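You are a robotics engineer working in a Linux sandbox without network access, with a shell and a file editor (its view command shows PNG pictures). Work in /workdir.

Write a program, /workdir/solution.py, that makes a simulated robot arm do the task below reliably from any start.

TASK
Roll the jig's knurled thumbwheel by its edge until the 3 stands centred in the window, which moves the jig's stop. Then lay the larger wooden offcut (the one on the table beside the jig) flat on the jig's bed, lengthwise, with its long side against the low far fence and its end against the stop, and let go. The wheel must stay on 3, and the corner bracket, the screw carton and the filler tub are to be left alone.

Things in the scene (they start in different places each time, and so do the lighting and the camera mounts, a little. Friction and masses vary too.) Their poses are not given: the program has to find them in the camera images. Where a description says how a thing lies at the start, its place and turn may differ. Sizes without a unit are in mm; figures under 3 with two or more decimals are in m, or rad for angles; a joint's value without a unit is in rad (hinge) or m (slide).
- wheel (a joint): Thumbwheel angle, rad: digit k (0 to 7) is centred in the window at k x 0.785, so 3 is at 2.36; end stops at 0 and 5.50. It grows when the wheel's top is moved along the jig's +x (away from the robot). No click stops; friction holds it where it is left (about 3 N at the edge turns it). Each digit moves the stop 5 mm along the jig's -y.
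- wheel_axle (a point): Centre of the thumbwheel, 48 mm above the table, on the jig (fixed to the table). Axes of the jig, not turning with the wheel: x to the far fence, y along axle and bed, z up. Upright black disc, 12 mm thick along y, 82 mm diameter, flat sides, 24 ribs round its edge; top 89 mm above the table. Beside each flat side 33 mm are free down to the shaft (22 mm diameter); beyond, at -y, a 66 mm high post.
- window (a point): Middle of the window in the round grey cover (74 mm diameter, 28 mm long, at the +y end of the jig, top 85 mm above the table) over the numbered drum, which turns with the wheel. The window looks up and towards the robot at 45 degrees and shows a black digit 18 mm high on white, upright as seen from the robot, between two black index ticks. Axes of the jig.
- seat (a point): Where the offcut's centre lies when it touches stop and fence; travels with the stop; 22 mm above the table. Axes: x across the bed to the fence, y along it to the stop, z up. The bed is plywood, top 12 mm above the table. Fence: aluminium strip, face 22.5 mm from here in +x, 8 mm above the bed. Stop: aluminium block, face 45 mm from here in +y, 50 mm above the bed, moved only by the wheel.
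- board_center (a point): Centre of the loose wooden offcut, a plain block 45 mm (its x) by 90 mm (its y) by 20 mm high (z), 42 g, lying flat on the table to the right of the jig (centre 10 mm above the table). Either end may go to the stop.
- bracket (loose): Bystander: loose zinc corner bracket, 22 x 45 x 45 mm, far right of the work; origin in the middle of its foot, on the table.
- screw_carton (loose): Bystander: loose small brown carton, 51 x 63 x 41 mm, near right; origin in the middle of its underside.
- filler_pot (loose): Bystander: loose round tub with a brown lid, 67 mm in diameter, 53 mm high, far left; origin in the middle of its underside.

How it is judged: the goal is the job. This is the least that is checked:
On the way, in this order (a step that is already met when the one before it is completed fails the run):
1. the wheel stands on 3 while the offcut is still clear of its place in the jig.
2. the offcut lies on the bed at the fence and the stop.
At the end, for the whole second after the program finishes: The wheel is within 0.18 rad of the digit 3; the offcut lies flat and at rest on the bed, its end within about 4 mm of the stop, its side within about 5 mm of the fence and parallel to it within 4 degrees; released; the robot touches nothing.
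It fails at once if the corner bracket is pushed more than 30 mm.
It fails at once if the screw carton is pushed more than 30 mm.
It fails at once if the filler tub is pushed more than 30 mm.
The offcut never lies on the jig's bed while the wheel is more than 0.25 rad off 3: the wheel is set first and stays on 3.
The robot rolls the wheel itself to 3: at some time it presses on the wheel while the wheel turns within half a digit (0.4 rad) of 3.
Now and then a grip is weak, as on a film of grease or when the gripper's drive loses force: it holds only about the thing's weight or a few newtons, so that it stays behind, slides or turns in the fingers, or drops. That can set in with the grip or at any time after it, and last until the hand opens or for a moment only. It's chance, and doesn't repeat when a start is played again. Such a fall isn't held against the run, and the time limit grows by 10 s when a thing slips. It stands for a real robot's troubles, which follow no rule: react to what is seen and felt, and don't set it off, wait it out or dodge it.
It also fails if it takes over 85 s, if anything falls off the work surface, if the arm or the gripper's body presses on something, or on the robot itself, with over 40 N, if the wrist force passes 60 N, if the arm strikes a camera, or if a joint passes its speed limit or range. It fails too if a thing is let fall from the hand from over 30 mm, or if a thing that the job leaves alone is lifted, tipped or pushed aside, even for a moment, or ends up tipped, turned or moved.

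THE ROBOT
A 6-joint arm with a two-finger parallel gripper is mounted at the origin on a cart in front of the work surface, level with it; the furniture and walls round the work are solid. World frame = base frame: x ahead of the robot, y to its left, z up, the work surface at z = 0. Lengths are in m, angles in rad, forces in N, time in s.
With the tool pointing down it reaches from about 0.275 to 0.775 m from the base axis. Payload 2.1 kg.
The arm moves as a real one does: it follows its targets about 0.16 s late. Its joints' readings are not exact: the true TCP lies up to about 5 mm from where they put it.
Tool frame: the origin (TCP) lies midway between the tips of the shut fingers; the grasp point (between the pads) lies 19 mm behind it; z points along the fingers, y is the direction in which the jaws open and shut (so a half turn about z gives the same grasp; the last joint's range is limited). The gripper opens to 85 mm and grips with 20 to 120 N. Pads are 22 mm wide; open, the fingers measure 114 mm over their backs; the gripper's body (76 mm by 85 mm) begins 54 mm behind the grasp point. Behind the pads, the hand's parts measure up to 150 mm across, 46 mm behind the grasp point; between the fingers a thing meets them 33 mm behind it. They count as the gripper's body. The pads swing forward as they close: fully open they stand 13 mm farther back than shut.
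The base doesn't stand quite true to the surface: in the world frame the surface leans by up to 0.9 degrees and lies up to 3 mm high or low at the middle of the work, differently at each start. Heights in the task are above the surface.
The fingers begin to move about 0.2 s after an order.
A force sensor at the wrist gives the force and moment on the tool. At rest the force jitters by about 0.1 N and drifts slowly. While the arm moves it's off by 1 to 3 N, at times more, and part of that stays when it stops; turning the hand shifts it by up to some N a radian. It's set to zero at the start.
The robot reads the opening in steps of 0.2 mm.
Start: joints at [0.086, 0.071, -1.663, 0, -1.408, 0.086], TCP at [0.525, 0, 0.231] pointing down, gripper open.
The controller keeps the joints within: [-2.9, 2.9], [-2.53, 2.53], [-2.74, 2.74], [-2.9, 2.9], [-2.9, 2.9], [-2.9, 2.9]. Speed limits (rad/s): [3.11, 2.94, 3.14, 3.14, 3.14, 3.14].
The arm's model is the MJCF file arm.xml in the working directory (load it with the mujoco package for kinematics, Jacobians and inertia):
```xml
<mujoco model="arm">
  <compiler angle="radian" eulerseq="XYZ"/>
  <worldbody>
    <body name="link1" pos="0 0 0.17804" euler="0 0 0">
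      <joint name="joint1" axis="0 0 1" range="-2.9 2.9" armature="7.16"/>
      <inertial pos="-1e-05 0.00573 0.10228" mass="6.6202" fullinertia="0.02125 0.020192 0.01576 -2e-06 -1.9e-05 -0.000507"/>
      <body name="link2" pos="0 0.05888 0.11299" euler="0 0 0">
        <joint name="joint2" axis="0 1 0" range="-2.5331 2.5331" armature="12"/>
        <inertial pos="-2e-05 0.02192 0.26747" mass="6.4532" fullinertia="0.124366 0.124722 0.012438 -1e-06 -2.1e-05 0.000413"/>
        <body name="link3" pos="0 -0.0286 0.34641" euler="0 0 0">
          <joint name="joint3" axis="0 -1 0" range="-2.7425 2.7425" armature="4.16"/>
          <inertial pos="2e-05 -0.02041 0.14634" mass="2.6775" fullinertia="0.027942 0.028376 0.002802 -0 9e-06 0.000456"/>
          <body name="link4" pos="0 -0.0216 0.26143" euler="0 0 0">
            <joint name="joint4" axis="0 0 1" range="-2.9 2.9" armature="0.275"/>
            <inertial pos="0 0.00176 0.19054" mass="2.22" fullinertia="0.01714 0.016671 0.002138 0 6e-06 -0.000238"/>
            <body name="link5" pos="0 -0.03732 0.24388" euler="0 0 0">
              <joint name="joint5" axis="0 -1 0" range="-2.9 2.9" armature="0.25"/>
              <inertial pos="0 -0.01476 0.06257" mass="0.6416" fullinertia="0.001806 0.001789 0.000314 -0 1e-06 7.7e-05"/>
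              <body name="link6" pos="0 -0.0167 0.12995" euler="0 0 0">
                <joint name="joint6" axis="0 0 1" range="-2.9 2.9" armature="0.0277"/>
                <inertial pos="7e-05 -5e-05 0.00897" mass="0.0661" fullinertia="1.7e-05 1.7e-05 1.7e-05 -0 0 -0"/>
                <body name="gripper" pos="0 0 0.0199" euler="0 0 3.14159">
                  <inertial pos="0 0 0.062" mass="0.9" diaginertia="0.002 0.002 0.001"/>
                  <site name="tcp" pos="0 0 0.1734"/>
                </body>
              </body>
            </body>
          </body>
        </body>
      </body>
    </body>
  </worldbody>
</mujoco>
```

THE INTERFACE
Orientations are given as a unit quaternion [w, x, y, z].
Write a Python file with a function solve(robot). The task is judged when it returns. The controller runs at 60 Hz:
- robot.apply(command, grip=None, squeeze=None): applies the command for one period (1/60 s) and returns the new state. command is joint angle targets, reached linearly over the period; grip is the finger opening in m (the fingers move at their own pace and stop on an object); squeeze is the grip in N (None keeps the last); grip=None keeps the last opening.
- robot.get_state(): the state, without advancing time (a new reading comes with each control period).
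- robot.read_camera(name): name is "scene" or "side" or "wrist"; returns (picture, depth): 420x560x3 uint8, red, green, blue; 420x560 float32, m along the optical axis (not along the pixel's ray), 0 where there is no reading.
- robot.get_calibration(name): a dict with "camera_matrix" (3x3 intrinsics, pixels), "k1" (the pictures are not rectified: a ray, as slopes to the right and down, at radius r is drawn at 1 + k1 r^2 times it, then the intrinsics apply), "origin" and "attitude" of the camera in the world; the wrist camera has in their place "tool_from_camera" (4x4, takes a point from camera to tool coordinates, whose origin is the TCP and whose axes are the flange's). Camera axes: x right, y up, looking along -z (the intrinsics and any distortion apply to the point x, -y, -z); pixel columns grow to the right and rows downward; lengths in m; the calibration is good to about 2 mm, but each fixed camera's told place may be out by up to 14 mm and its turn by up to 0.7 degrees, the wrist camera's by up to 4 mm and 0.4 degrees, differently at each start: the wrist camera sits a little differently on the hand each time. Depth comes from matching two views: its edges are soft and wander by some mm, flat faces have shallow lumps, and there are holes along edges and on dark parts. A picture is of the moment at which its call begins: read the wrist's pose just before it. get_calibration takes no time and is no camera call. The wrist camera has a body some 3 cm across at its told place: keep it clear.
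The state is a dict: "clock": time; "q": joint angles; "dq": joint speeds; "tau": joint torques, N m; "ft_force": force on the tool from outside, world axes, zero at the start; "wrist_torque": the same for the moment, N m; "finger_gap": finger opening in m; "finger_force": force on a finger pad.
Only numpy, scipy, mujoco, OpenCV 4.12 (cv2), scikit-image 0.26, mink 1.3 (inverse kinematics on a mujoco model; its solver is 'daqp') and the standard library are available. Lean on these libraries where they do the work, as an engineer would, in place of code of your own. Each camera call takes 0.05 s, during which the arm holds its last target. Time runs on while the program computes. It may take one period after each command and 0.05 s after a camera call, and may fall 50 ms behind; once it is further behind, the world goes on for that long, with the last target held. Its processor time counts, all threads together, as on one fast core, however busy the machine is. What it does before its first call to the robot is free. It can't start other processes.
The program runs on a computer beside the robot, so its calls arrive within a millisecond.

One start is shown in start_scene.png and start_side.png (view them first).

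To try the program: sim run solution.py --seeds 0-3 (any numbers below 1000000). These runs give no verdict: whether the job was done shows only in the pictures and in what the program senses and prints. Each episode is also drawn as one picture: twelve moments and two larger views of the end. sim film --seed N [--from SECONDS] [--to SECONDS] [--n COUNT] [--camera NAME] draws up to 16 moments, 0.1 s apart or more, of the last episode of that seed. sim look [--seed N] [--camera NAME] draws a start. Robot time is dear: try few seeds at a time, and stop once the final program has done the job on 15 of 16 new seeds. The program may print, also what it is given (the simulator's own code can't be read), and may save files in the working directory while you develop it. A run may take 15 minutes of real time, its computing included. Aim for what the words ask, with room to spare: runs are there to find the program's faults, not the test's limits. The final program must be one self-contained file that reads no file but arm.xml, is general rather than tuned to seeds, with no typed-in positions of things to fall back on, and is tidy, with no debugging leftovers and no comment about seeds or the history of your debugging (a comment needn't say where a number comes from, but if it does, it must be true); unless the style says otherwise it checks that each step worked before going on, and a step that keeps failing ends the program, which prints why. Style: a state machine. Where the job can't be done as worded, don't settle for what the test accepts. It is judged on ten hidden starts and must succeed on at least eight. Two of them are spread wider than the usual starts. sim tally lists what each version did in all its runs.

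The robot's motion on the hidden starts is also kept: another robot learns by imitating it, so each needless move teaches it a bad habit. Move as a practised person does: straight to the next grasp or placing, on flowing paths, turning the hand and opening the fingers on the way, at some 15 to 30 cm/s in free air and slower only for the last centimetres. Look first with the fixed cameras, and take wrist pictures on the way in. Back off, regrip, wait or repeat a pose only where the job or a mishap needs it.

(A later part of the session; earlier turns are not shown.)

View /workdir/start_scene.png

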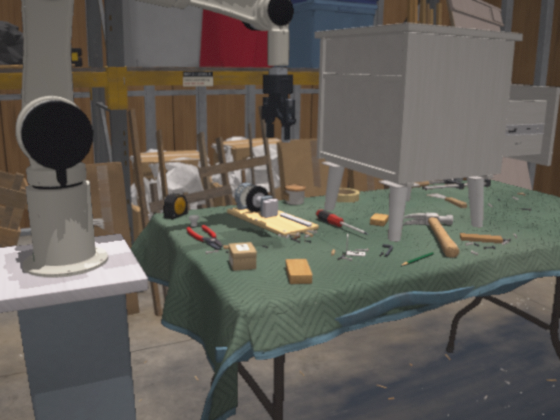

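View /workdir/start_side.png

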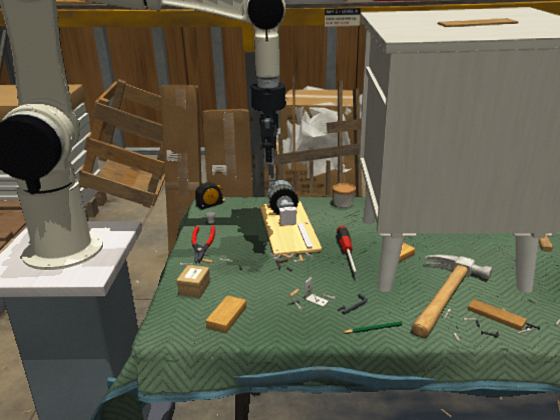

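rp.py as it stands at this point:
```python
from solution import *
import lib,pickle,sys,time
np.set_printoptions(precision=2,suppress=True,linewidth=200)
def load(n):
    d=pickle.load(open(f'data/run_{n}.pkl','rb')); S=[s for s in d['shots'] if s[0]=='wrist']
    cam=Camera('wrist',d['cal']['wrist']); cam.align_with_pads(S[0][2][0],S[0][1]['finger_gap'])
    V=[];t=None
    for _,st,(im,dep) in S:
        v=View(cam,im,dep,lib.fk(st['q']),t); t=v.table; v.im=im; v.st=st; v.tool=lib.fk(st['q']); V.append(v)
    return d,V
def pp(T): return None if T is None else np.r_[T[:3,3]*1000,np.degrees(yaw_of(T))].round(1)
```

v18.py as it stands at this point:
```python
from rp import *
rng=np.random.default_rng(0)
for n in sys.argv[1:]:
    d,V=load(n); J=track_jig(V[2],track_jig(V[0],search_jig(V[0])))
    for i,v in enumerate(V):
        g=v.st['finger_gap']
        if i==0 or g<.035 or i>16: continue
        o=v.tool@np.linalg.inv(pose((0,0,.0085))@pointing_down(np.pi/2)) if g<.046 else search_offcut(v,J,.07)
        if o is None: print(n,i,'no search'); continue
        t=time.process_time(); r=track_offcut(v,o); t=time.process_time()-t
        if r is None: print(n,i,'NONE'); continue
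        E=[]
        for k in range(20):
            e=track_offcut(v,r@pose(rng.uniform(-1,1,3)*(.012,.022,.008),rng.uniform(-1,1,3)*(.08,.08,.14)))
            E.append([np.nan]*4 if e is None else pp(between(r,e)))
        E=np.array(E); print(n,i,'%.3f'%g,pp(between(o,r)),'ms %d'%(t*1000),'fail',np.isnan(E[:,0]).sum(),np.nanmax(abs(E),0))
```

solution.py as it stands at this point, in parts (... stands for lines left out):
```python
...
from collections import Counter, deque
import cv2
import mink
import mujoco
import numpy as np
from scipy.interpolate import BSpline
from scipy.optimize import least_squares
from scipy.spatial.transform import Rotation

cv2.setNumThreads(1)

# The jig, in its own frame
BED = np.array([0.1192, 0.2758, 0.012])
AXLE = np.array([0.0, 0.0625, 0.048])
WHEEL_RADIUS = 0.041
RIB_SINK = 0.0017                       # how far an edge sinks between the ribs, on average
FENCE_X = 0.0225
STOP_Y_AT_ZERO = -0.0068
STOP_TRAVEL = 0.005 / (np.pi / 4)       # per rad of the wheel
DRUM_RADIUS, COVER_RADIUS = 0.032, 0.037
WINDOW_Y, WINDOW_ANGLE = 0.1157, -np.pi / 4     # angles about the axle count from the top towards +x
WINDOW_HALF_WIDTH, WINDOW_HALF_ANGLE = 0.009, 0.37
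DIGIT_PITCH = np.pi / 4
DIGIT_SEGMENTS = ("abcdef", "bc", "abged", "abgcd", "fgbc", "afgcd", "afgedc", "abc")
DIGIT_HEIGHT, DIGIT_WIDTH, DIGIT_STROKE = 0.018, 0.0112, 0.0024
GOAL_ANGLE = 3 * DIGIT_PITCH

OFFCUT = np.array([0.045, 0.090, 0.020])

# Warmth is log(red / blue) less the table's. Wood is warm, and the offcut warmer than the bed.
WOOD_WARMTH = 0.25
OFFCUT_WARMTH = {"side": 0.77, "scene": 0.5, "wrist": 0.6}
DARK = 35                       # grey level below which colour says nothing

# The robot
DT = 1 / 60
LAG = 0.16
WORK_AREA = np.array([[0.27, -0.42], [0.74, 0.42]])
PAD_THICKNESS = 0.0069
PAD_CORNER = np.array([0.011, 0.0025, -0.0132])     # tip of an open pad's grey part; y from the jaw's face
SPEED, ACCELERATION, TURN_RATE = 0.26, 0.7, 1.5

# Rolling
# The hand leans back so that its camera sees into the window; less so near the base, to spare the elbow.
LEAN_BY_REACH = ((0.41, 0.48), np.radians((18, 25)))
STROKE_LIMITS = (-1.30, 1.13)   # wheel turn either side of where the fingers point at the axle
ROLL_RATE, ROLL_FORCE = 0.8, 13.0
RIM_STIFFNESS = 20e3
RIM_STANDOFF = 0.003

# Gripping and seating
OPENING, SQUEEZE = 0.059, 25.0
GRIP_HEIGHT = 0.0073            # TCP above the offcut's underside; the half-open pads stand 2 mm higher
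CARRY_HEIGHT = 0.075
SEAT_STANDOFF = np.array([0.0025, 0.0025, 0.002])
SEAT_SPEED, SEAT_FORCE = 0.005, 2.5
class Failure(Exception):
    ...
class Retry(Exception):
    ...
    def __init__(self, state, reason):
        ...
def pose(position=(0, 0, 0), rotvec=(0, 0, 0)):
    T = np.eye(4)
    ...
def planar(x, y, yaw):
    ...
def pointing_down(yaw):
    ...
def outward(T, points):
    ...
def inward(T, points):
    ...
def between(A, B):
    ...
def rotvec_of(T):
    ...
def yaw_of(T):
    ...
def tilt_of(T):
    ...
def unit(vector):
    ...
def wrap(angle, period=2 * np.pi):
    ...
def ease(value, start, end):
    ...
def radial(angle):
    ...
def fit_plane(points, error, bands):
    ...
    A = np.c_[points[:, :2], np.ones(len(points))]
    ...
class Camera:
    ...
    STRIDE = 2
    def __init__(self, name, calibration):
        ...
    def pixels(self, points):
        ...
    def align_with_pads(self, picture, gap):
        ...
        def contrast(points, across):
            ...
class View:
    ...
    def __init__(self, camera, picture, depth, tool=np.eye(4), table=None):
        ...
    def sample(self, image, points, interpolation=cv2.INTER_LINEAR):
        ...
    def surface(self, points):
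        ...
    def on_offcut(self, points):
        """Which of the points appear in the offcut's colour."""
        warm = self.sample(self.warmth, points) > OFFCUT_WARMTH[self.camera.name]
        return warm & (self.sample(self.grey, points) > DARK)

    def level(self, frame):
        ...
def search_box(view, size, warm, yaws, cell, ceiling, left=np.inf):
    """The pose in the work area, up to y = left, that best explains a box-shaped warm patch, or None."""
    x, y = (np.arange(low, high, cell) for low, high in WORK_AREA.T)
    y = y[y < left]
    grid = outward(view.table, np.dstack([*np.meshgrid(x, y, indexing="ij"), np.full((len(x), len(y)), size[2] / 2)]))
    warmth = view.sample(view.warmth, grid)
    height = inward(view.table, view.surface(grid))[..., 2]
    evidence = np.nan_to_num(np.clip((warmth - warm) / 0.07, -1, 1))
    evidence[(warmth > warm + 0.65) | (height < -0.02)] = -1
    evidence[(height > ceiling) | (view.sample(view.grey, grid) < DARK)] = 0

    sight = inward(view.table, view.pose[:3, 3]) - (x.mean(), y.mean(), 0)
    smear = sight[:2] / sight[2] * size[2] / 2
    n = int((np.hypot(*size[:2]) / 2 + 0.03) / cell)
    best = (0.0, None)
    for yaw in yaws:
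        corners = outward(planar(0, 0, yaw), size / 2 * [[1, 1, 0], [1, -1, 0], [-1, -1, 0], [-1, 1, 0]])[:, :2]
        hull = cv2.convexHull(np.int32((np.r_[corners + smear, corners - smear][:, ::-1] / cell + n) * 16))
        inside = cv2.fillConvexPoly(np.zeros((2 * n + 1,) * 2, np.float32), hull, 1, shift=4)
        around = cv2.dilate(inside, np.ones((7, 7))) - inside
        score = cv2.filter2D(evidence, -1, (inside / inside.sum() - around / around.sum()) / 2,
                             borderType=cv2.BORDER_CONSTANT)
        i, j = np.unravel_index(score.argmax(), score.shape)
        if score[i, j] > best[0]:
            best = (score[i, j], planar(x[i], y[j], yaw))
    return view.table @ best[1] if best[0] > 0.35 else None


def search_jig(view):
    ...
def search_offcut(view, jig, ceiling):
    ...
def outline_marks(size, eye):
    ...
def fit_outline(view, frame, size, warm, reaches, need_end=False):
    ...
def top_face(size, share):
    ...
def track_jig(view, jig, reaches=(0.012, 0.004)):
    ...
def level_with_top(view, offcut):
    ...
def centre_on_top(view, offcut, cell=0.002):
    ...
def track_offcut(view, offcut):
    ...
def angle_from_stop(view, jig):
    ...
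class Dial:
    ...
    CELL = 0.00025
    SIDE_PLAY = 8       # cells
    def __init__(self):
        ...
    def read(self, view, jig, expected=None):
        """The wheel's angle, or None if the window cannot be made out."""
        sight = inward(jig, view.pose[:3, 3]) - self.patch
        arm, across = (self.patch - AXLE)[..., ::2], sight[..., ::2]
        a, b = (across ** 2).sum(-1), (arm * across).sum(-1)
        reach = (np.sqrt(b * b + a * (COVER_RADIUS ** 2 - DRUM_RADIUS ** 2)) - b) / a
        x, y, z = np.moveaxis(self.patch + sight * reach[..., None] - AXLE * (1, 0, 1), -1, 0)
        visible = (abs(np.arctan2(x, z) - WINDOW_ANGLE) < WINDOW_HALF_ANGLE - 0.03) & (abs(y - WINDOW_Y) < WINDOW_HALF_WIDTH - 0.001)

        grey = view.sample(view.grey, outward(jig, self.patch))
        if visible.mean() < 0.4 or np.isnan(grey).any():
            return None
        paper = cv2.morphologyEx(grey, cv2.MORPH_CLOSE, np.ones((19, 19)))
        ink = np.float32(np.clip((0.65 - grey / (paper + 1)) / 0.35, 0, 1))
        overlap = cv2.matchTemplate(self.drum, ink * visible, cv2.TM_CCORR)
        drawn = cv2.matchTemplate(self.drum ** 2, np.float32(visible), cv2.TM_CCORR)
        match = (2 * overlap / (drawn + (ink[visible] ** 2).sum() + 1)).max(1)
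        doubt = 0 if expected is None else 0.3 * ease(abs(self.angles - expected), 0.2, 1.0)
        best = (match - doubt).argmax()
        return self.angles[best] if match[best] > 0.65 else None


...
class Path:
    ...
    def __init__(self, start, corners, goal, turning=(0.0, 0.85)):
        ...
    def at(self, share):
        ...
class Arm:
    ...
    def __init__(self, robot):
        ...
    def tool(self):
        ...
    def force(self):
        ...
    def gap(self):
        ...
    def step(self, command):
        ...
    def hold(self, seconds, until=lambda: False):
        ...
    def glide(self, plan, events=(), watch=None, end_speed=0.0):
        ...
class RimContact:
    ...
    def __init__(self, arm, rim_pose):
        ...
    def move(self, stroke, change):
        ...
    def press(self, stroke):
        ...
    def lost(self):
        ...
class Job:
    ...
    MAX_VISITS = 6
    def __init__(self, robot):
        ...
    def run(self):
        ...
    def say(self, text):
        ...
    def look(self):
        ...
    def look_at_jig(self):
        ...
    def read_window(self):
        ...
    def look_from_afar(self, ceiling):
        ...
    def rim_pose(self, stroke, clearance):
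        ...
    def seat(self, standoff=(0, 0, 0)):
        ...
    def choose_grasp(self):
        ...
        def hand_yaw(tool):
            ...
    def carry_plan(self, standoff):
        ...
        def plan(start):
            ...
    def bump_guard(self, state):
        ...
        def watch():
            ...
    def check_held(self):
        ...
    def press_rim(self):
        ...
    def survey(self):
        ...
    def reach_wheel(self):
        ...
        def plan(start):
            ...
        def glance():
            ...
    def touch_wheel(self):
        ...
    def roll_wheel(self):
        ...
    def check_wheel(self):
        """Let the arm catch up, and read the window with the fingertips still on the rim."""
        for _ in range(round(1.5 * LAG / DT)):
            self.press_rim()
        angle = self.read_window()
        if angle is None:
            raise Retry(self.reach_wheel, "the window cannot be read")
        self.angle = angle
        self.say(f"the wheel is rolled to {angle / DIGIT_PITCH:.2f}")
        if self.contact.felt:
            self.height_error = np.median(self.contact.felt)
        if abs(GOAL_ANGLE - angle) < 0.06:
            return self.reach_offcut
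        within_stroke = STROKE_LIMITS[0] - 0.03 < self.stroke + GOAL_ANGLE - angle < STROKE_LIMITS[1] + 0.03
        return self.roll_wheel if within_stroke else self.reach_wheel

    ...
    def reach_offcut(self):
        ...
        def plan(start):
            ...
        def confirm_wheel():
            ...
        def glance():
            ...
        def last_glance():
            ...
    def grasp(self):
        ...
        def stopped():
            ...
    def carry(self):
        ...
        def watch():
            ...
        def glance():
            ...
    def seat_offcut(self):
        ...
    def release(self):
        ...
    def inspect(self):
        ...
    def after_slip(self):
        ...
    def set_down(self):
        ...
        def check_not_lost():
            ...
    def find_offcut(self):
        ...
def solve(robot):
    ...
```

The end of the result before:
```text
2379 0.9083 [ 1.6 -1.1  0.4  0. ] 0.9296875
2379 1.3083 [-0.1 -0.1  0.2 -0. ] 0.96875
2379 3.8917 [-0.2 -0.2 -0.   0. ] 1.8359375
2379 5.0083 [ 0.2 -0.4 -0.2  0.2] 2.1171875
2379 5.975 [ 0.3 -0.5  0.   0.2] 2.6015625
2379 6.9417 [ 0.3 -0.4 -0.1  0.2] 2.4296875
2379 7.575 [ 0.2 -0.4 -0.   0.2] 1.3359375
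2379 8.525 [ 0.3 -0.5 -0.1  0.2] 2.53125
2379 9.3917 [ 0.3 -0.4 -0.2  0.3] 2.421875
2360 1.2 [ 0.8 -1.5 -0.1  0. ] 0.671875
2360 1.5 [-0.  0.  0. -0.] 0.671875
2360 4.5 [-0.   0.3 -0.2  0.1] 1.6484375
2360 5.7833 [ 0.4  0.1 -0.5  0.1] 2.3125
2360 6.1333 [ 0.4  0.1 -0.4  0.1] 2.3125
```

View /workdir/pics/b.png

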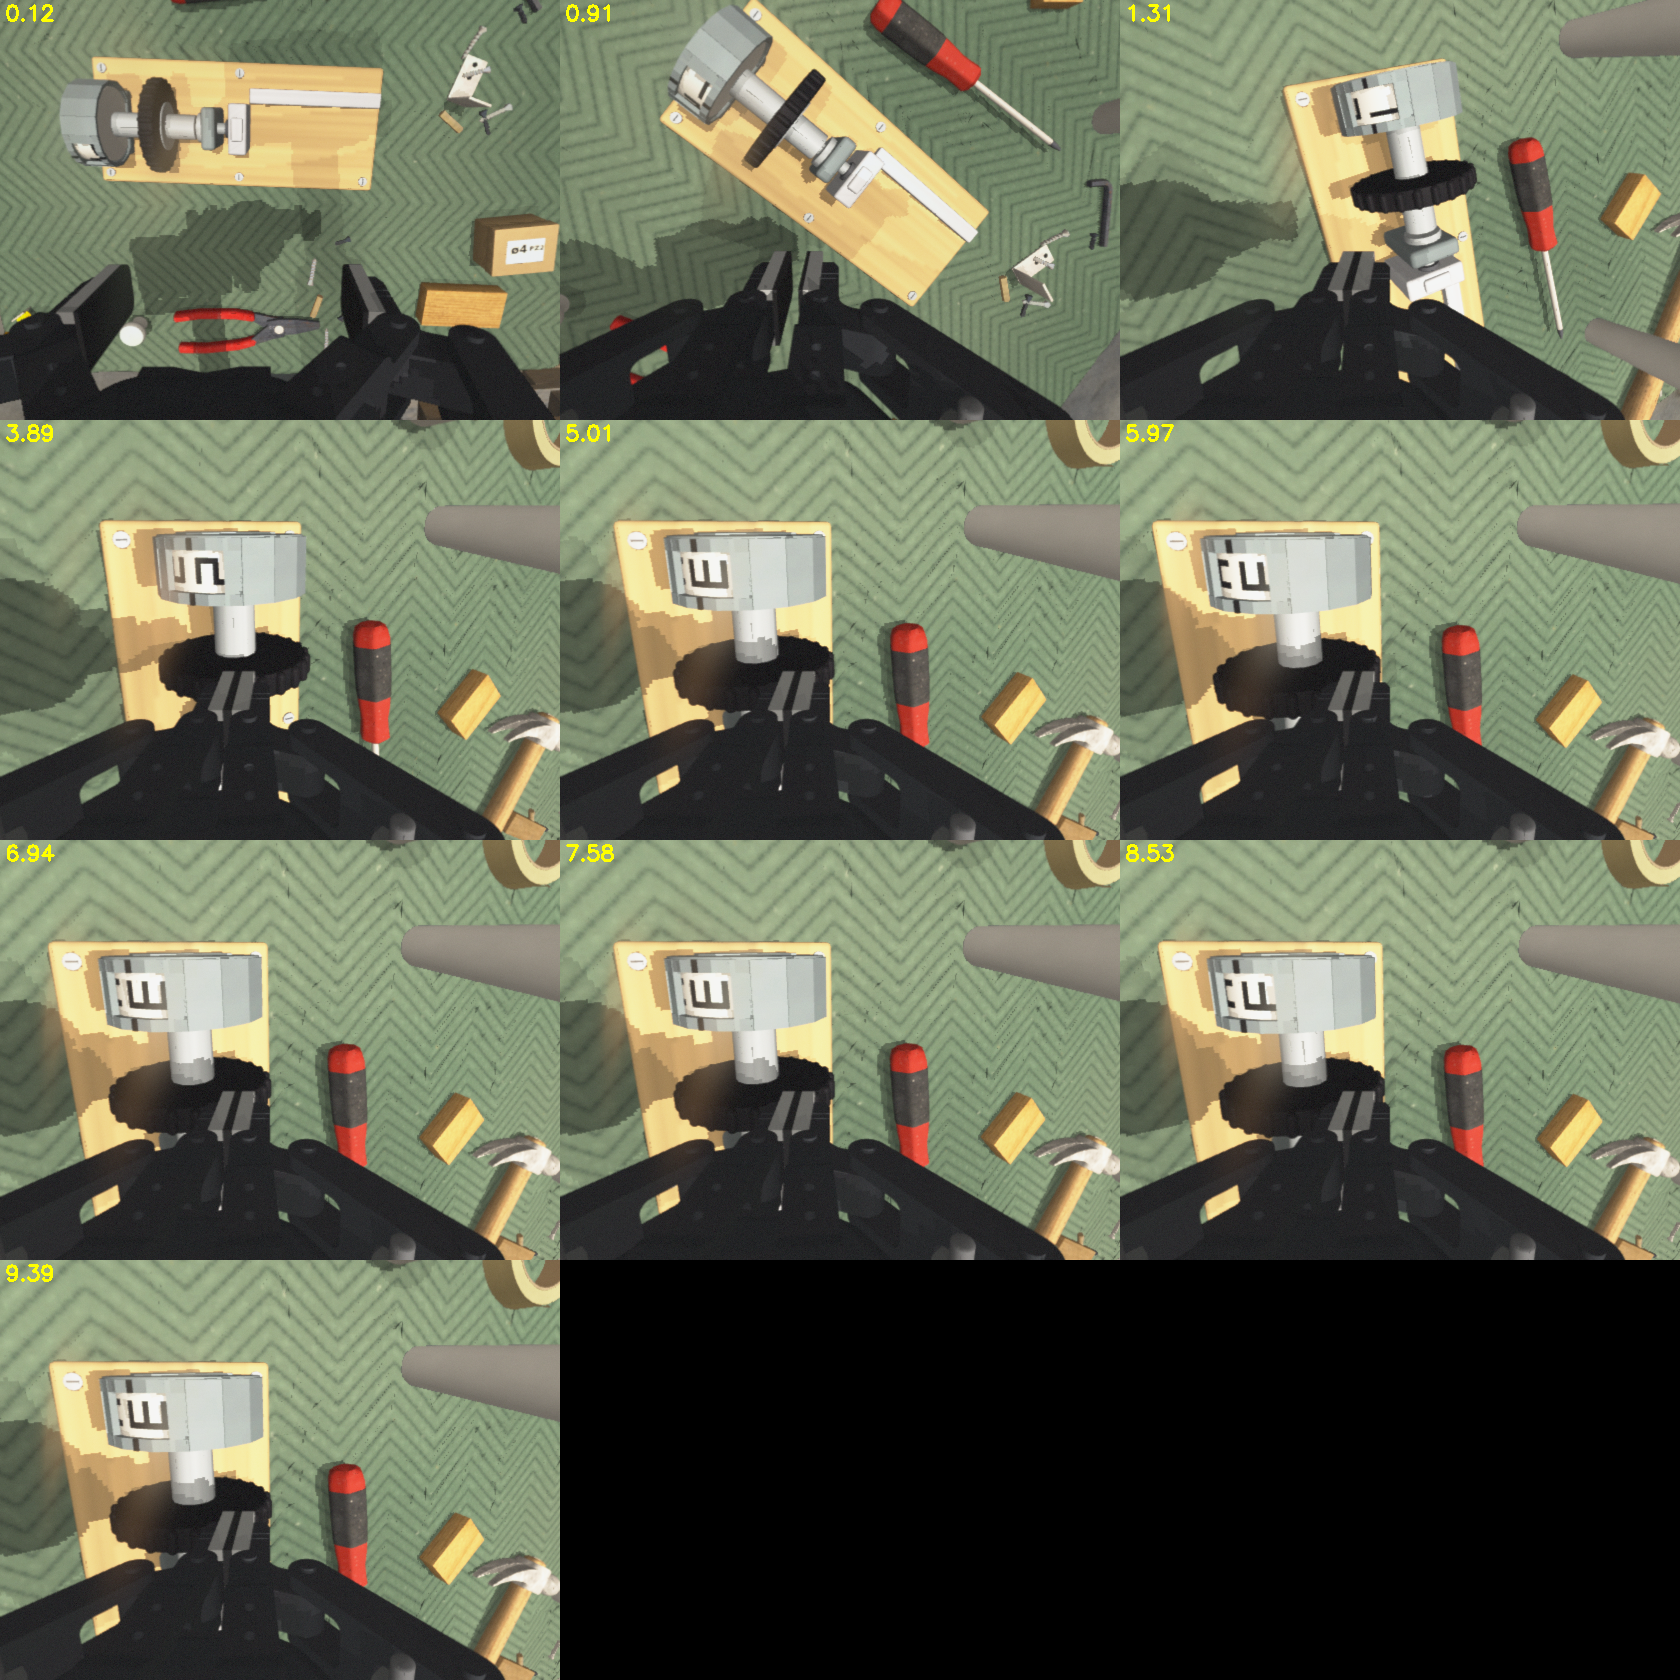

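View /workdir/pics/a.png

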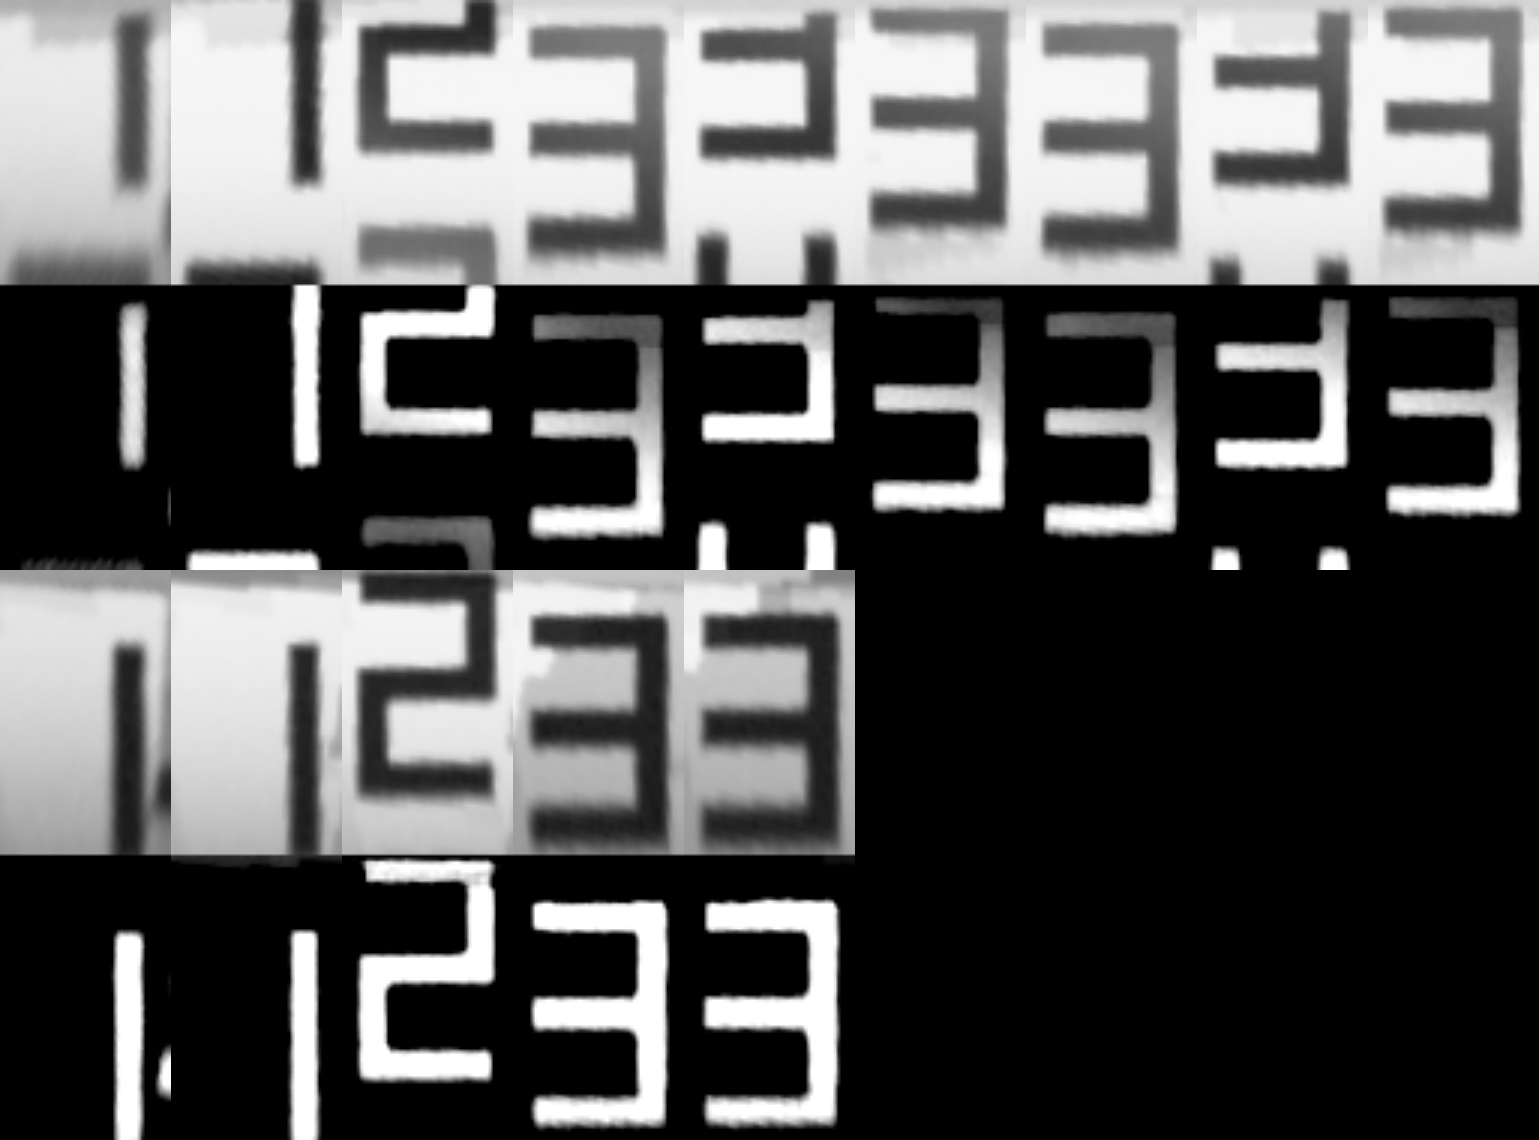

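```bash
cd /workdir; cat > v22.py <<'E'
from rp import *
import glob,os
dial=Dial()
if not os.path.exists('data/dial.pkl'): pickle.dump({},open('data/dial.pkl','wb'))
C=pickle.load(open('data/dial.pkl','rb'))
for f in sorted(glob.glob('data/run_*.pkl')):
  n=f[9:-4]
  if n in C: continue
  d,V=load(n); J=track_jig(V[2],track_jig(V[0],search_jig(V[0]))); C[n]=[]
  for v in V[1:]:
    if v.st['finger_gap']>.03: continue
    jig=track_jig(v,J); self=dial
    if jig is None: continue
    sight = inward(jig, v.pose[:3, 3]) - self.patch
    arm, across = (self.patch - AXLE)[..., ::2], sight[..., ::2]
    a, b = (across ** 2).sum(-1), (arm * across).sum(-1)
    reach = (np.sqrt(b * b + a * (COVER_RADIUS ** 2 - DRUM_RADIUS ** 2)) - b) / a
    x, y, z = np.moveaxis(self.patch + sight * reach[..., None] - AXLE * (1, 0, 1), -1, 0)
    vis = (abs(np.arctan2(x, z) - WINDOW_ANGLE) < WINDOW_HALF_ANGLE - 0.03) & (abs(y - WINDOW_Y) < WINDOW_HALF_WIDTH - 0.001)
    g=v.sample(v.grey,outward(jig,dial.patch))
    if vis.mean()>.4 and not np.isnan(g).any(): C[n].append((v.st['clock'],g,vis,dial.read(v,jig)))
pickle.dump(C,open('data/dial.pkl','wb'))
cc=lambda a,b: cv2.matchTemplate(np.float32(a),np.float32(b),cv2.TM_CCORR)
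D=dial.drum
def ratio(g): return g/(cv2.morphologyEx(g,cv2.MORPH_CLOSE,np.ones((19,19)))+1)
def dice(ink,vis): return (2*cc(D,ink*vis)/(cc(D**2,vis)+(ink[vis]**2).sum()+1)).max(1)
def old(g,vis): return dice(np.clip((.65-ratio(g))/.35,0,1),vis)
def wide(g,vis): return dice(np.clip((.85-ratio(g))/.3,0,1),vis)
def loc(g,vis):
    p=cv2.morphologyEx(g,cv2.MORPH_CLOSE,np.ones((19,19))); lo=cv2.erode(g,np.ones((11,11)))
    return dice(np.clip(((p-g)/np.maximum(p-lo,.4*p)-.3)/.45,0,1),vis)
def loc2(g,vis):
    p=cv2.morphologyEx(g,cv2.MORPH_CLOSE,np.ones((19,19))); lo=cv2.erode(g,np.ones((19,19)))
    return dice(np.clip(((p-g)/np.maximum(p-lo,.45*p)-.35)/.45,0,1),vis)
for fn in (old,wide,loc,loc2):
    R=[]
    for n,L in C.items():
        for t,g,vis,a in L:
            m=fn(g,vis); b=m.argmax(); an=dial.angles; near=abs(an-an[b]); rival=m[(near>.12)&(near<.6)].max(); far=m[near>=.6].max()
            R.append((n,t,an[b],a,m[b],m[b]-rival,m[b]-far))
    print(fn.__name__,len(R),'score',np.percentile([r[4] for r in R],[0,5,50]),'near margin',np.percentile([r[5] for r in R],[0,5,20,50]),'far',np.percentile([r[6] for r in R],[0,5,50]))
    print('   differ',[(r[0],r[1],round(r[2],2),r[3] and round(r[3],2)) for r in R if r[3] is None or abs(r[2]-r[3])>.025])
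    print('   weakest',[(r[0],r[1],round(float(r[2]),2),round(float(r[4]),2),round(float(r[5]),2)) for r in sorted(R,key=lambda r:r[5])[:6]])
E
python v22.py | sed 's/np.float64//g'
```

```text
old 94 score [0.48 0.81 0.95] near margin [0.01 0.09 0.13 0.17] far [0.   0.02 0.11]
   differ [('1893', 1.2333, (0.55), None), ('1913', 1.2, (0.92), None), ('1913', 1.5167, (0.92), None)]
   weakest [('2379', 5.0083, 2.12, 0.87, 0.01), ('2379', 9.3917, 2.41, 0.88, 0.03), ('1893', 1.2333, 0.55, 0.48, 0.04), ('2379', 6.9417, 2.43, 0.91, 0.07), ('2399', 6.1917, 2.34, 0.88, 0.09), ('2399', 6.5417, 2.34, 0.85, 0.1)]
wide 94 score [0.84 0.89 0.95] near margin [0.07 0.11 0.13 0.2 ] far [0.01 0.05 0.11]
   differ [('1668', 1.025, (0.82), (0.87)), ('1893', 1.2333, (1.2), None), ('1913', 1.2, (0.92), None), ('1913', 1.5167, (1.01), None), ('1913', 7.3833, (3.33), (0.92)), ('2379', 0.9083, (0.96), (0.93)), ('2379', 5.0083, (2.36), (2.12)), ('2379', 7.575, (2.37), (1.34))]
   weakest [('2399', 6.5417, 2.32, 0.86, 0.07), ('2399', 6.1917, 2.33, 0.87, 0.07), ('1523', 5.825, 2.33, 0.92, 0.1), ('1523', 6.1083, 2.33, 0.92, 0.1), ('1668', 5.575, 2.34, 0.9, 0.11), ('1667', 6.95, 2.34, 0.93, 0.11)]
loc 94 score [0.75 0.88 0.96] near margin [0.07 0.1  0.14 0.21] far [0.02 0.05 0.11]
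   differ [('1668', 1.025, (0.8), (0.87)), ('1893', 1.2333, (1.21), None), ('1913', 1.2, (0.93), None), ('1913', 1.5167, (1.01), None), ('1913', 7.3833, (3.34), (0.92)), ('2379', 0.9083, (0.97), (0.93)), ('2379', 5.0083, (2.36), (2.12)), ('2379', 7.575, (2.37), (1.34))]
   weakest [('2399', 6.5417, 2.33, 0.86, 0.07), ('2399', 6.1917, 2.33, 0.88, 0.07), ('1668', 1.025, 0.8, 0.85, 0.08), ('1523', 5.825, 2.33, 0.94, 0.1), ('1523', 6.1083, 2.33, 0.94, 0.1), ('1913', 1.2, 0.93, 0.8, 0.11)]
loc2 94 score [0.77 0.88 0.96] near margin [0.07 0.11 0.14 0.21] far [0.   0.05 0.11]
   differ [('1893', 1.2333, (1.2), None), ('1913', 1.2, (0.92), None), ('1913', 1.5167, (1.01), None), ('1913', 7.3833, (3.33), (0.92)), ('2379', 0.9083, (0.96), (0.93)), ('2379', 5.0083, (2.36), (2.12)), ('2379', 7.575, (2.37), (1.34))]
   weakest [('2399', 6.5417, 2.33, 0.86, 0.07), ('2399', 6.1917, 2.34, 0.88, 0.07), ('1523', 5.825, 2.33, 0.94, 0.1), ('1523', 6.1083, 2.33, 0.94, 0.1), ('1667', 6.95, 2.34, 0.95, 0.11), ('1670', 6.6417, 2.34, 0.94, 0.11)]
```

```bash
cd /workdir; python - <<'E'
s=open('solution.py').read()
def rep(a,b,n=1):
    global s
    assert s.count(a)>=1,a
    s=s.replace(a,b)
rep("        ink = np.float32(np.clip((0.65 - grey / (paper + 1)) / 0.35, 0, 1))\n","        ink = np.float32(np.clip((0.86 - grey / (paper + 1)) / 0.3, 0, 1))      # glare may turn the black ink grey\n")
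rep("0.3 * ease(abs(self.angles - expected), 0.2, 1.0)","0.22 * np.minimum(abs(self.angles - expected), 1.0)")
rep("match[best] > 0.65","match[best] > 0.7")
rep("if abs(GOAL_ANGLE - angle) < 0.06:","if abs(GOAL_ANGLE - angle) < 0.05:")
open('solution.py','w').write(s)
E
cat solution.py rec_tail.py > dev.py; sim run dev.py --seeds 36; sim run dev.py --seeds 24; sed -n 335,590p solution.py; awk 'length>120{print FILENAME": "FNR}' solution.py
```

```text
seed 36: ran (12.88 s)
  peaks (forces smoothed over 0.04 s; joint_speed as a share of its limit): {'wrist_N': 22.31, 'joint_speed': 0.47}
  printed:
      1.6 s  the window shows 1.24
      4.9 s  the wheel is rolled to 3.00
     11.5 s  the offcut lies 0.6 mm from the fence and -0.3 mm from the stop, -0.5 degrees askew
     11.5 s  done
    data/run_2495.pkl
seed 36 drawn, picture: /workdir/pics/film_49_36.png
1 run
seed 24: ran (12.82 s)
  peaks (forces smoothed over 0.04 s; joint_speed as a share of its limit): {'wrist_N': 25.61, 'joint_speed': 0.34}
  printed:
      1.8 s  the window shows 1.02
      5.2 s  the wheel is rolled to 3.00
     11.5 s  the offcut lies 0.6 mm from the fence and -0.5 mm from the stop, -0.3 degrees askew
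     11.5 s  done
    data/run_2514.pkl
seed 24 drawn, picture: /workdir/pics/film_50_24.png
1 run
    """A grid of points on the middle share of a box's top."""
    x, y = (np.linspace(-1, 1, 25) * share * s / 2 for s in size[:2])
    return np.dstack([*np.meshgrid(x, y), np.full((25, 25), size[2])])


def track_jig(view, jig, reaches=(0.012, 0.004)):
    """The jig's pose in a wrist picture, starting from an estimate; None if it is not seen."""
    jig = view.level(jig)
    face = outward(jig, top_face(BED, 0.9))
    height = inward(jig, view.surface(face))[..., 2] - BED[2]
    height = height[(abs(height) < 0.007) & (view.sample(view.warmth, face) > WOOD_WARMTH)]
    if len(height) > 15:
        jig = jig @ pose((0, 0, np.median(height)))
    return fit_outline(view, jig, BED, WOOD_WARMTH, reaches)


def level_with_top(view, offcut):
    """The offcut's pose, raised and tilted to lie in the top face that is seen there; None if there is none."""
    face = outward(offcut, top_face(OFFCUT, 0.7))
    seen = inward(offcut, view.surface(face))
    seen = seen[view.on_offcut(face) & np.isfinite(seen[..., 2])]
    top = fit_plane(seen, seen[:, 2] - np.median(seen[:, 2]), (0.008, 0.003, 0.0015)) if len(seen) > 80 else None
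    if top is None:
        return None
    offcut = offcut @ top @ pose((0, 0, -OFFCUT[2]))
    return view.level(offcut) if tilt_of(between(view.table, offcut)) < np.radians(3) else offcut


def centre_on_top(view, offcut, cell=0.002):
    """The offcut's pose, slid to where it covers most of its top face and least of what lies lower."""
    x, y = np.meshgrid(np.arange(-25, 26) * cell, np.arange(-50, 51) * cell, indexing="ij")
    grid = outward(offcut, np.dstack([x, y, np.full_like(x, OFFCUT[2])]))
    height = inward(offcut, view.surface(grid))[..., 2] - OFFCUT[2]
    evidence = np.float32((abs(height) < 0.005) & view.on_offcut(grid)) - (height < -0.005)
    window = np.int32(OFFCUT[1::-1] / cell) | 1
    score = cv2.blur(evidence, window, borderType=cv2.BORDER_CONSTANT) - 0.5 * np.hypot(x, y)
    return offcut @ planar(x.flat[score.argmax()], y.flat[score.argmax()], 0)


def track_offcut(view, offcut):
    """The offcut's pose in a wrist picture, lying or held, flat or not; None if it is not seen."""
    offcut = level_with_top(view, offcut)
    if offcut is not None:
        offcut = level_with_top(view, centre_on_top(view, offcut))
    for reach in (0.01, 0.004):
        if offcut is None:
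            break
        face = outward(offcut, top_face(OFFCUT, 0.7))
        warmth = view.sample(view.warmth, face)[view.on_offcut(face)]
        if len(warmth) < 80:
            return None
        # Against the bed, only a small drop in warmth marks the offcut's edge.
        marks, normals = outline_marks(OFFCUT, inward(offcut, view.pose[:3, 3]))
        around = view.sample(view.warmth, outward(offcut, marks + normals * (reach + 0.002))[None])
        drop = 0.075 if (around > WOOD_WARMTH).mean() > 0.15 else 0.3
        offcut = fit_outline(view, offcut, OFFCUT, np.percentile(warmth, 25) - drop, (reach,), need_end=True)
    return offcut


def angle_from_stop(view, jig):
    """The wheel's angle, to about half a digit, from where the stop stands; None if it is not seen."""
    x, y, z = inward(jig, view.points).T
    y = y[(abs(x) < 0.014) & (abs(z - 0.059) < 0.006) & (abs(y - STOP_Y_AT_ZERO + 0.015) < 0.03)]
    if len(y) < 25:
        return None
    face = np.percentile(y, 4) - 0.0015     # the depth picture rounds the edge off
    return (STOP_Y_AT_ZERO - face) / STOP_TRAVEL


class Dial:
    """Reads the wheel's angle by matching the window, unrolled, to a drawing of the whole drum."""

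    CELL = 0.00025
    SIDE_PLAY = 8       # cells

    def __init__(self):
        self.step = self.CELL / DRUM_RADIUS
        rows, columns = int(WINDOW_HALF_ANGLE / self.step), int(0.007 / self.CELL)
        angles = WINDOW_ANGLE - np.arange(-rows, rows + 1) * self.step
        y = WINDOW_Y - np.arange(-columns, columns + 1) * self.CELL
        self.patch = (AXLE * (1, 0, 1) + DRUM_RADIUS * radial(angles))[:, None] + np.outer(y, (0, 1, 0))

        margin = rows + 15
        self.angles = (np.arange(int(7 * DIGIT_PITCH / self.step) + 31) - 15) * self.step
        drum = np.zeros((len(self.angles) + 2 * rows, 2 * (columns + self.SIDE_PLAY) + 1), np.float32)
        ends = dict(a=(-1, -1, 1, -1), g=(-1, 0, 1, 0), d=(-1, 1, 1, 1), f=(-1, -1, -1, 0),
                    b=(1, -1, 1, 0), e=(-1, 0, -1, 1), c=(1, 0, 1, 1))
        half = (np.array([DIGIT_WIDTH, DIGIT_HEIGHT]) - DIGIT_STROKE) / 2
        for digit in range(-1, 9):
            centre = np.array([columns + self.SIDE_PLAY, margin + digit * DIGIT_PITCH / self.step])
            for segment in DIGIT_SEGMENTS[digit % 8]:
                box = np.reshape(ends[segment], (2, 2)) * half + np.array([[-1], [1]]) * (DIGIT_STROKE - self.CELL) / 2
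                cv2.rectangle(drum, *np.rint(centre + box / self.CELL).astype(int).tolist(), 1, cv2.FILLED)
        self.drum = cv2.GaussianBlur(drum, None, 1.5)

    def read(self, view, jig, expected=None):
        """The wheel's angle, or None if the window cannot be made out."""
        sight = inward(jig, view.pose[:3, 3]) - self.patch
        arm, across = (self.patch - AXLE)[..., ::2], sight[..., ::2]
        a, b = (across ** 2).sum(-1), (arm * across).sum(-1)
        reach = (np.sqrt(b * b + a * (COVER_RADIUS ** 2 - DRUM_RADIUS ** 2)) - b) / a
        x, y, z = np.moveaxis(self.patch + sight * reach[..., None] - AXLE * (1, 0, 1), -1, 0)
        visible = (abs(np.arctan2(x, z) - WINDOW_ANGLE) < WINDOW_HALF_ANGLE - 0.03) & (abs(y - WINDOW_Y) < WINDOW_HALF_WIDTH - 0.001)

        grey = view.sample(view.grey, outward(jig, self.patch))
        if visible.mean() < 0.4 or np.isnan(grey).any():
            return None
        paper = cv2.morphologyEx(grey, cv2.MORPH_CLOSE, np.ones((19, 19)))
        ink = np.float32(np.clip((0.86 - grey / (paper + 1)) / 0.3, 0, 1))      # glare may turn the black ink grey
        overlap = cv2.matchTemplate(self.drum, ink * visible, cv2.TM_CCORR)
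        drawn = cv2.matchTemplate(self.drum ** 2, np.float32(visible), cv2.TM_CCORR)
        match = (2 * overlap / (drawn + (ink[visible] ** 2).sum() + 1)).max(1)
        doubt = 0 if expected is None else 0.22 * np.minimum(abs(self.angles - expected), 1.0)
        best = (match - doubt).argmax()
        return self.angles[best] if match[best] > 0.7 else None


# ---------------------------------------------------------------- moving

class Path:
    """A smooth path from one pose to another, drawn towards the given corner points."""

    def __init__(self, start, corners, goal, turning=(0.0, 0.85)):
        controls = np.array([start[:3, 3], *corners, goal[:3, 3]])
        degree = min(2, len(controls) - 1)
        knots = np.r_[[0] * degree, np.linspace(0, 1, len(controls) - degree + 1), [1] * degree]
        self.points = BSpline(knots, controls, degree)(np.linspace(0, 1, 200))
        self.distances = np.r_[0, np.cumsum(np.linalg.norm(np.diff(self.points, axis=0), axis=1) + 1e-9)]
        self.length = self.distances[-1]
        self.start, self.turn, self.turning = start, rotvec_of(between(start, goal)), turning
        turning_length = self.length * (turning[1] - turning[0])
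        self.top_speed = min(SPEED, TURN_RATE * turning_length / max(np.linalg.norm(self.turn), 1e-6))

    def at(self, share):
        T = self.start @ pose(rotvec=self.turn * ease(share, *self.turning))
        T[:3, 3] = [np.interp(share * self.length, self.distances, c) for c in self.points.T]
        return T


class Arm:
    """Commands the tool in Cartesian space and reads the robot's sensors."""

    def __init__(self, robot):
        self.robot = robot
        model = mujoco.MjModel.from_xml_path("arm.xml")
        self.targets, self.readings = mink.Configuration(model), mink.Configuration(model)
        self.task = mink.FrameTask("tcp", "site", position_cost=1.0, orientation_cost=0.1)
        self.limits = [mink.ConfigurationLimit(model, min_distance_from_limits=0.04),
                       mink.VelocityLimit(model, {model.joint(i).name: 2.4 for i in range(model.njnt)})]
        self.state = robot.get_state()
        self.targets.update(self.state["q"])
        self.command, self.opening = self.tool, None
        self.steady_force = self.force

    @property
    def tool(self):
        self.readings.update(self.state["q"])
        return self.readings.get_transform_frame_to_world("tcp", "site").as_matrix()

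    @property
    def force(self):
        return np.array(self.state["ft_force"])

    @property
    def gap(self):
        return self.state["finger_gap"]

    def step(self, command):
        self.task.set_target(mink.SE3.from_matrix(command))
        velocity = mink.solve_ik(self.targets, [self.task], DT, "daqp", damping=1e-7, limits=self.limits)
        self.targets.integrate_inplace(velocity, DT)
        self.command = command
        self.state = self.robot.apply(self.targets.q.copy(), self.opening, SQUEEZE)
        self.steady_force = 0.85 * self.steady_force + 0.15 * self.force

    def hold(self, seconds, until=lambda: False):
        """Stand for at most the given time; True if the condition came about."""
        for _ in range(round(seconds / DT)):
            self.step(self.command)
            if until():
                return True
        return False

    def glide(self, plan, events=(), watch=None, end_speed=0.0):
        """Follow the path that plan(start) gives.

        Each event, (distance before the end, action), is acted on without stopping; the path is
        then planned anew and the change is blended in. watch() is called in every period.
        """
        start, events = self.command, deque(events)
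        path, share, speed = plan(start), 0.0, 0.0
        change, changed_at = np.zeros(6), 0.0
        while share < 1:
            left = (1 - share) * path.length
            if events and left <= events[0][0]:
                events.popleft()[1]()
                path, changed_at = plan(start), share
                offset = between(path.at(share), self.command)
                change = np.r_[offset[:3, 3], rotvec_of(offset)]
            braking = np.sqrt(end_speed ** 2 + 2 * 0.7 * ACCELERATION * left)
            speed = min(speed + ACCELERATION * DT, path.top_speed, braking)
            share = min(1.0, share + speed * DT / path.length)
            fading = change * (1 - ease(share, changed_at, 0.7 + 0.3 * changed_at))
            self.step(path.at(share) @ pose(fading[:3], fading[3:]))
            if watch:
                watch()


class RimContact:
    """Keeps the fingertips pressed on the wheel's rim, wherever along it they are sent."""

    def __init__(self, arm, rim_pose):
        self.arm, self.rim_pose = arm, rim_pose
        self.rest, self.force, self.clearance = arm.steady_force, 0.0, RIM_STANDOFF
        self.pending = deque(maxlen=round(LAG / DT))    # clearances that the arm has yet to reach
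        self.felt = []                                  # heights of the rim under the flat of the fingertips

    def move(self, stroke, change):
        self.clearance += change
        command, normal = self.rim_pose(stroke, self.clearance)
        self.arm.step(command)
        self.pending.append(self.clearance)
        self.force = (self.arm.force - self.rest) @ normal
        if abs(stroke) < 0.2 and self.force > 5:
            height = self.clearance + (self.arm.tool[:3, 3] - command[:3, 3]) @ normal
            self.felt.append(height + self.force / (2 * RIM_STIFFNESS))

    def press(self, stroke):
        """One period of force control, allowing for the force that earlier commands will still bring."""
        coming = RIM_STIFFNESS * (self.pending[0] - self.clearance)
        self.move(stroke, 15 * DT * (self.force + coming - ROLL_FORCE) / RIM_STIFFNESS)

    @property
    def lost(self):
        return abs(self.clearance) > 0.008 or self.force > 45


# ---------------------------------------------------------------- the job

class Job:
    """The state machine. Each state is a method that returns the next state, or None when done.

    survey > reach_wheel > touch_wheel > roll_wheel > check_wheel > reach_offcut > grasp > carry
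    > seat_offcut > release > inspect. Mishaps lead to after_slip, set_down and find_offcut.
    """

    MAX_VISITS = 6

    def __init__(self, robot):
        self.dial = Dial()
        self.robot, self.arm = robot, Arm(robot)
        self.cameras = {name: Camera(name, robot.get_calibration(name)) for name in ("side", "scene", "wrist")}
        self.table = self.jig = self.offcut = None
        self.angle = None           # the wheel's
        self.lean = 0.0             # the hand's, while it rolls the wheel
        self.stroke = 0.0           # where the fingertips are on the rim, see rim_pose
solution.py: 437
```

```bash
cd /workdir; cat > v23.py <<'E'
from rp import *
import glob
class R:
    def __init__(s,d): s.d=d
    def get_state(s): return s.d['state']
    def get_calibration(s,n): return s.d[n+'_cal']
    def read_camera(s,n): return s.d[n]
def stats(v,o):
    f=outward(o,top_face(OFFCUT,.7)); w=v.sample(v.warmth,f); ok=abs(inward(o,v.surface(f))[...,2]-.02)<(.004 if v.camera.name=='wrist' else .02); return np.percentile(w[ok],[10,50])
def bed(v,J):
    f=outward(J,top_face(BED,.9)); w=v.sample(v.warmth,f); ok=(abs(inward(J,v.surface(f))[...,2]-.012)<.004)&(w>.1); return np.percentile(w[ok],[10,90]) if ok.sum()>30 else [np.nan]*2
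A=[];S=[];B=[];SB=[]
for f in sorted(glob.glob('data/start_*.pkl')):
    d=pickle.load(open(f,'rb')); j=Job(R(d)); j.survey(); v=j.look(); A.append(stats(v,track_offcut(v,j.offcut))); B.append(bed(v,j.jig))
    vs=View(j.cameras['side'],*d['side']); Js,o=j.look_from_afar(.035); S.append(stats(vs,Js@o)); SB.append(bed(vs,Js))
for f in sorted(glob.glob('data/run_*.pkl')):
    d,V=load(f[9:-4]); J=track_jig(V[2],track_jig(V[0],search_jig(V[0])))
    for v in V[1:16]:
        g=v.st['finger_gap']; B.append(bed(v,J))
        if g<.035: continue
        o=v.tool@np.linalg.inv(pose((0,0,.0085))@pointing_down(np.pi/2)) if g<.046 else search_offcut(v,J,.07)
        o=None if o is None else track_offcut(v,o)
        if o is not None: A.append(stats(v,o))
for n,X in (('wrist offcut',A),('side offcut',S),('wrist bed',B),('side bed',SB)): print(n,len(X),np.nanpercentile(X,[0,5,50,95,100],axis=0).T)
E
python v23.py
```

```text
wrist offcut 123 [[0.59 0.62 0.69 0.74 0.77]
 [0.63 0.66 0.73 0.77 0.79]]
side offcut 24 [[0.7  0.82 0.88 0.93 0.96]
 [0.73 0.85 0.91 0.95 0.98]]
wrist bed 234 [[0.13 0.21 0.32 0.47 0.5 ]
 [0.33 0.45 0.5  0.55 0.56]]
side bed 24 [[0.18 0.29 0.41 0.53 0.56]
 [0.44 0.5  0.63 0.71 0.73]]
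```

```bash
cd /workdir; python - <<'E'
s=open('solution.py').read()
def rep(a,b,n=1):
    global s
    assert s.count(a)>=1,a
    s=s.replace(a,b)
rep('''OFFCUT_WARMTH = {"side": 0.77, "scene": 0.5, "wrist": 0.6}
''','''OFFCUT_WARMTH = {"side": 0.72, "scene": 0.5, "wrist": 0.59}
''')
rep('''        """Which of the points appear in the offcut's colour."""
        warm = self.sample(self.warmth, points) > OFFCUT_WARMTH[self.camera.name]
''','''        """Which of the points could, by their colour, be on the offcut."""
        warm = self.sample(self.warmth, points) > 0.75 * OFFCUT_WARMTH[self.camera.name]
''')
rep('''    top = fit_plane(seen, seen[:, 2] - np.median(seen[:, 2]), (0.008, 0.003, 0.0015)) if len(seen) > 80 else None
    if top is None:
        return None
    offcut = offcut @ top @ pose((0, 0, -OFFCUT[2]))
    return view.level(offcut) if tilt_of(between(view.table, offcut)) < np.radians(3) else offcut
''','''    if len(seen) < 80:
        return None
    top = fit_plane(seen, seen[:, 2] - np.percentile(seen[:, 2], 75), (0.007, 0.003, 0.0015))
    if top is None:
        return None
    offcut = offcut @ top @ pose((0, 0, -OFFCUT[2]))
    on_table = between(view.table, offcut)
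    if on_table[2, 3] < -0.004:     # too low: that face is the bed
        return None
    return view.level(offcut) if tilt_of(on_table) < np.radians(3) else offcut
''')
rep('''        warmth = view.sample(view.warmth, face)[view.on_offcut(face)]
''','''        on_top = abs(inward(offcut, view.surface(face))[..., 2] - OFFCUT[2]) < 0.005
        warmth = view.sample(view.warmth, face)[on_top & view.on_offcut(face)]
''')
rep("    evidence[(height > ceiling) | (view.sample(view.grey, grid) < DARK)] = 0\n","    evidence[(height > ceiling) | (view.sample(view.grey, grid) < DARK)] = -0.4     # may hide a part of it\n")
rep('''        sight = inward(jig, view.pose[:3, 3]) - self.patch
        arm, across = (self.patch - AXLE)[..., ::2], sight[..., ::2]
        a, b = (across ** 2).sum(-1), (arm * across).sum(-1)
''','''        # A point of the drum is visible if its line of sight leaves the cover through the window.
        sight = inward(jig, view.pose[:3, 3]) - self.patch
        spoke, across = (self.patch - AXLE)[..., ::2], sight[..., ::2]
        a, b = (across ** 2).sum(-1), (spoke * across).sum(-1)
''')
rep("        visible = (abs(np.arctan2(x, z) - WINDOW_ANGLE) < WINDOW_HALF_ANGLE - 0.03) & (abs(y - WINDOW_Y) < WINDOW_HALF_WIDTH - 0.001)","""        visible = ((abs(np.arctan2(x, z) - WINDOW_ANGLE) < WINDOW_HALF_ANGLE - 0.03)
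                   & (abs(y - WINDOW_Y) < WINDOW_HALF_WIDTH - 0.001))""")
rep("BED = np.array([0.1192, 0.2758, 0.012])\n","BED = np.array([0.1192, 0.2758, 0.012])    # its outline in pictures, and its height\n")
rep("RIM_STIFFNESS = 20e3\n","RIM_STIFFNESS = 20e3            # N/m of arm and contact in series; each gives about half\n")
rep("DIGIT_SEGMENTS = (\"abcdef\", \"bc\", \"abged\", \"abgcd\", \"fgbc\", \"afgcd\", \"afgedc\", \"abc\")","DIGIT_SEGMENTS = (\"abcdef\", \"bc\", \"abged\", \"abgcd\", \"fgbc\", \"afgcd\", \"afgedc\", \"abc\")    # seven-segment 0 to 7")
open('solution.py','w').write(s)
E
sed 's/    return view.table @ best\[1\] if best\[0\] > 0.35 else None/    search_box.s=best[0]; search_box.z=best\n    return view.table @ best[1] if best[0] > 0.35 else None/; s/        i, j = np.unravel_index(score.argmax(), score.shape)/        i, j = np.unravel_index(score.argmax(), score.shape); search_box.m=score if yaw==yaws[0] else np.maximum(search_box.m,score)/' solution.py > sdbg.py
cat > v24.py <<'E'
from sdbg import *
import pickle,glob
np.set_printoptions(precision=2,suppress=True,linewidth=200)
R={}
for f in sorted(glob.glob('data/start_*.pkl')+glob.glob('data/s?.pkl')):
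    d=pickle.load(open(f,'rb')); P=[]
    for n in ('side','scene'):
        v=View(Camera(n,d[n+'_cal']),*d[n]); J=search_jig(v); sj=search_box.s
        if J is None: print(f,n,'no jig',sj); continue
        o=search_offcut(v,J,.035); m=search_box.m; i,j=np.unravel_index(m.argmax(),m.shape); m=m.copy(); m[max(i-12,0):i+12,max(j-12,0):j+12]=0
        R.setdefault(n,[]).append((sj,search_box.s,m.max(),search_box.s-m.max())); P.append(None if o is None else between(J,o)[:2,3])
    if len(P)<2 or P[0] is None or P[1] is None or np.linalg.norm(P[0]-P[1])>.015: print(f,P)
for n in R: print(n,'jig, offcut, rival, margin\n',np.percentile(R[n],[0,10,50,100],axis=0).T)
E
python v24.py; python v18.py 1855 1893 2028 2009 2047 1669 2495 2514 2360 | awk '{ if ($0 ~ /NONE|no search/ || $0 !~ /fail 0/) print }'; python v19.py | cut -c1-120
```

```text
data/start_2276.pkl [array([-0.14, -0.25]), array([-0.17, -0.18])]
data/start_2279.pkl [array([-0.1 , -0.22]), array([-0.02, -0.09])]
data/start_2297.pkl [array([-0.09, -0.21]), array([-0.  , -0.09])]
side jig, offcut, rival, margin
 [[0.43 0.59 0.65 0.7 ]
 [0.57 0.72 0.78 0.82]
 [0.13 0.14 0.22 0.35]
 [0.4  0.44 0.55 0.67]]
scene jig, offcut, rival, margin
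 [[0.44 0.5  0.56 0.63]
 [0.45 0.65 0.75 0.82]
 [0.17 0.31 0.35 0.39]
 [0.13 0.31 0.38 0.6 ]]
1855 11 0.044 [  0.3 -44.4  -2.1  -1.1] ms 8 fail 1 [0.3 0.1 0.1 0.5]
1855 14 0.044 [  0.6 -44.2  -1.4  -1. ] ms 8 fail 1 [0.2 0.1 0.2 0.6]
2028 8 no search
Traceback (most recent call last):
  File "/workdir/v19.py", line 13, in <module>
    T=inward(between(j.jig,j.offcut),j.tall_things); k=abs(T[:,1])<.025; gap=np.sort(abs(T[k,0]))[3]-.0225 if k.sum()>3 else 9
                                     ^^^^^^^^^^^^^
AttributeError: 'Job' object has no attribute 'tall_things'
```

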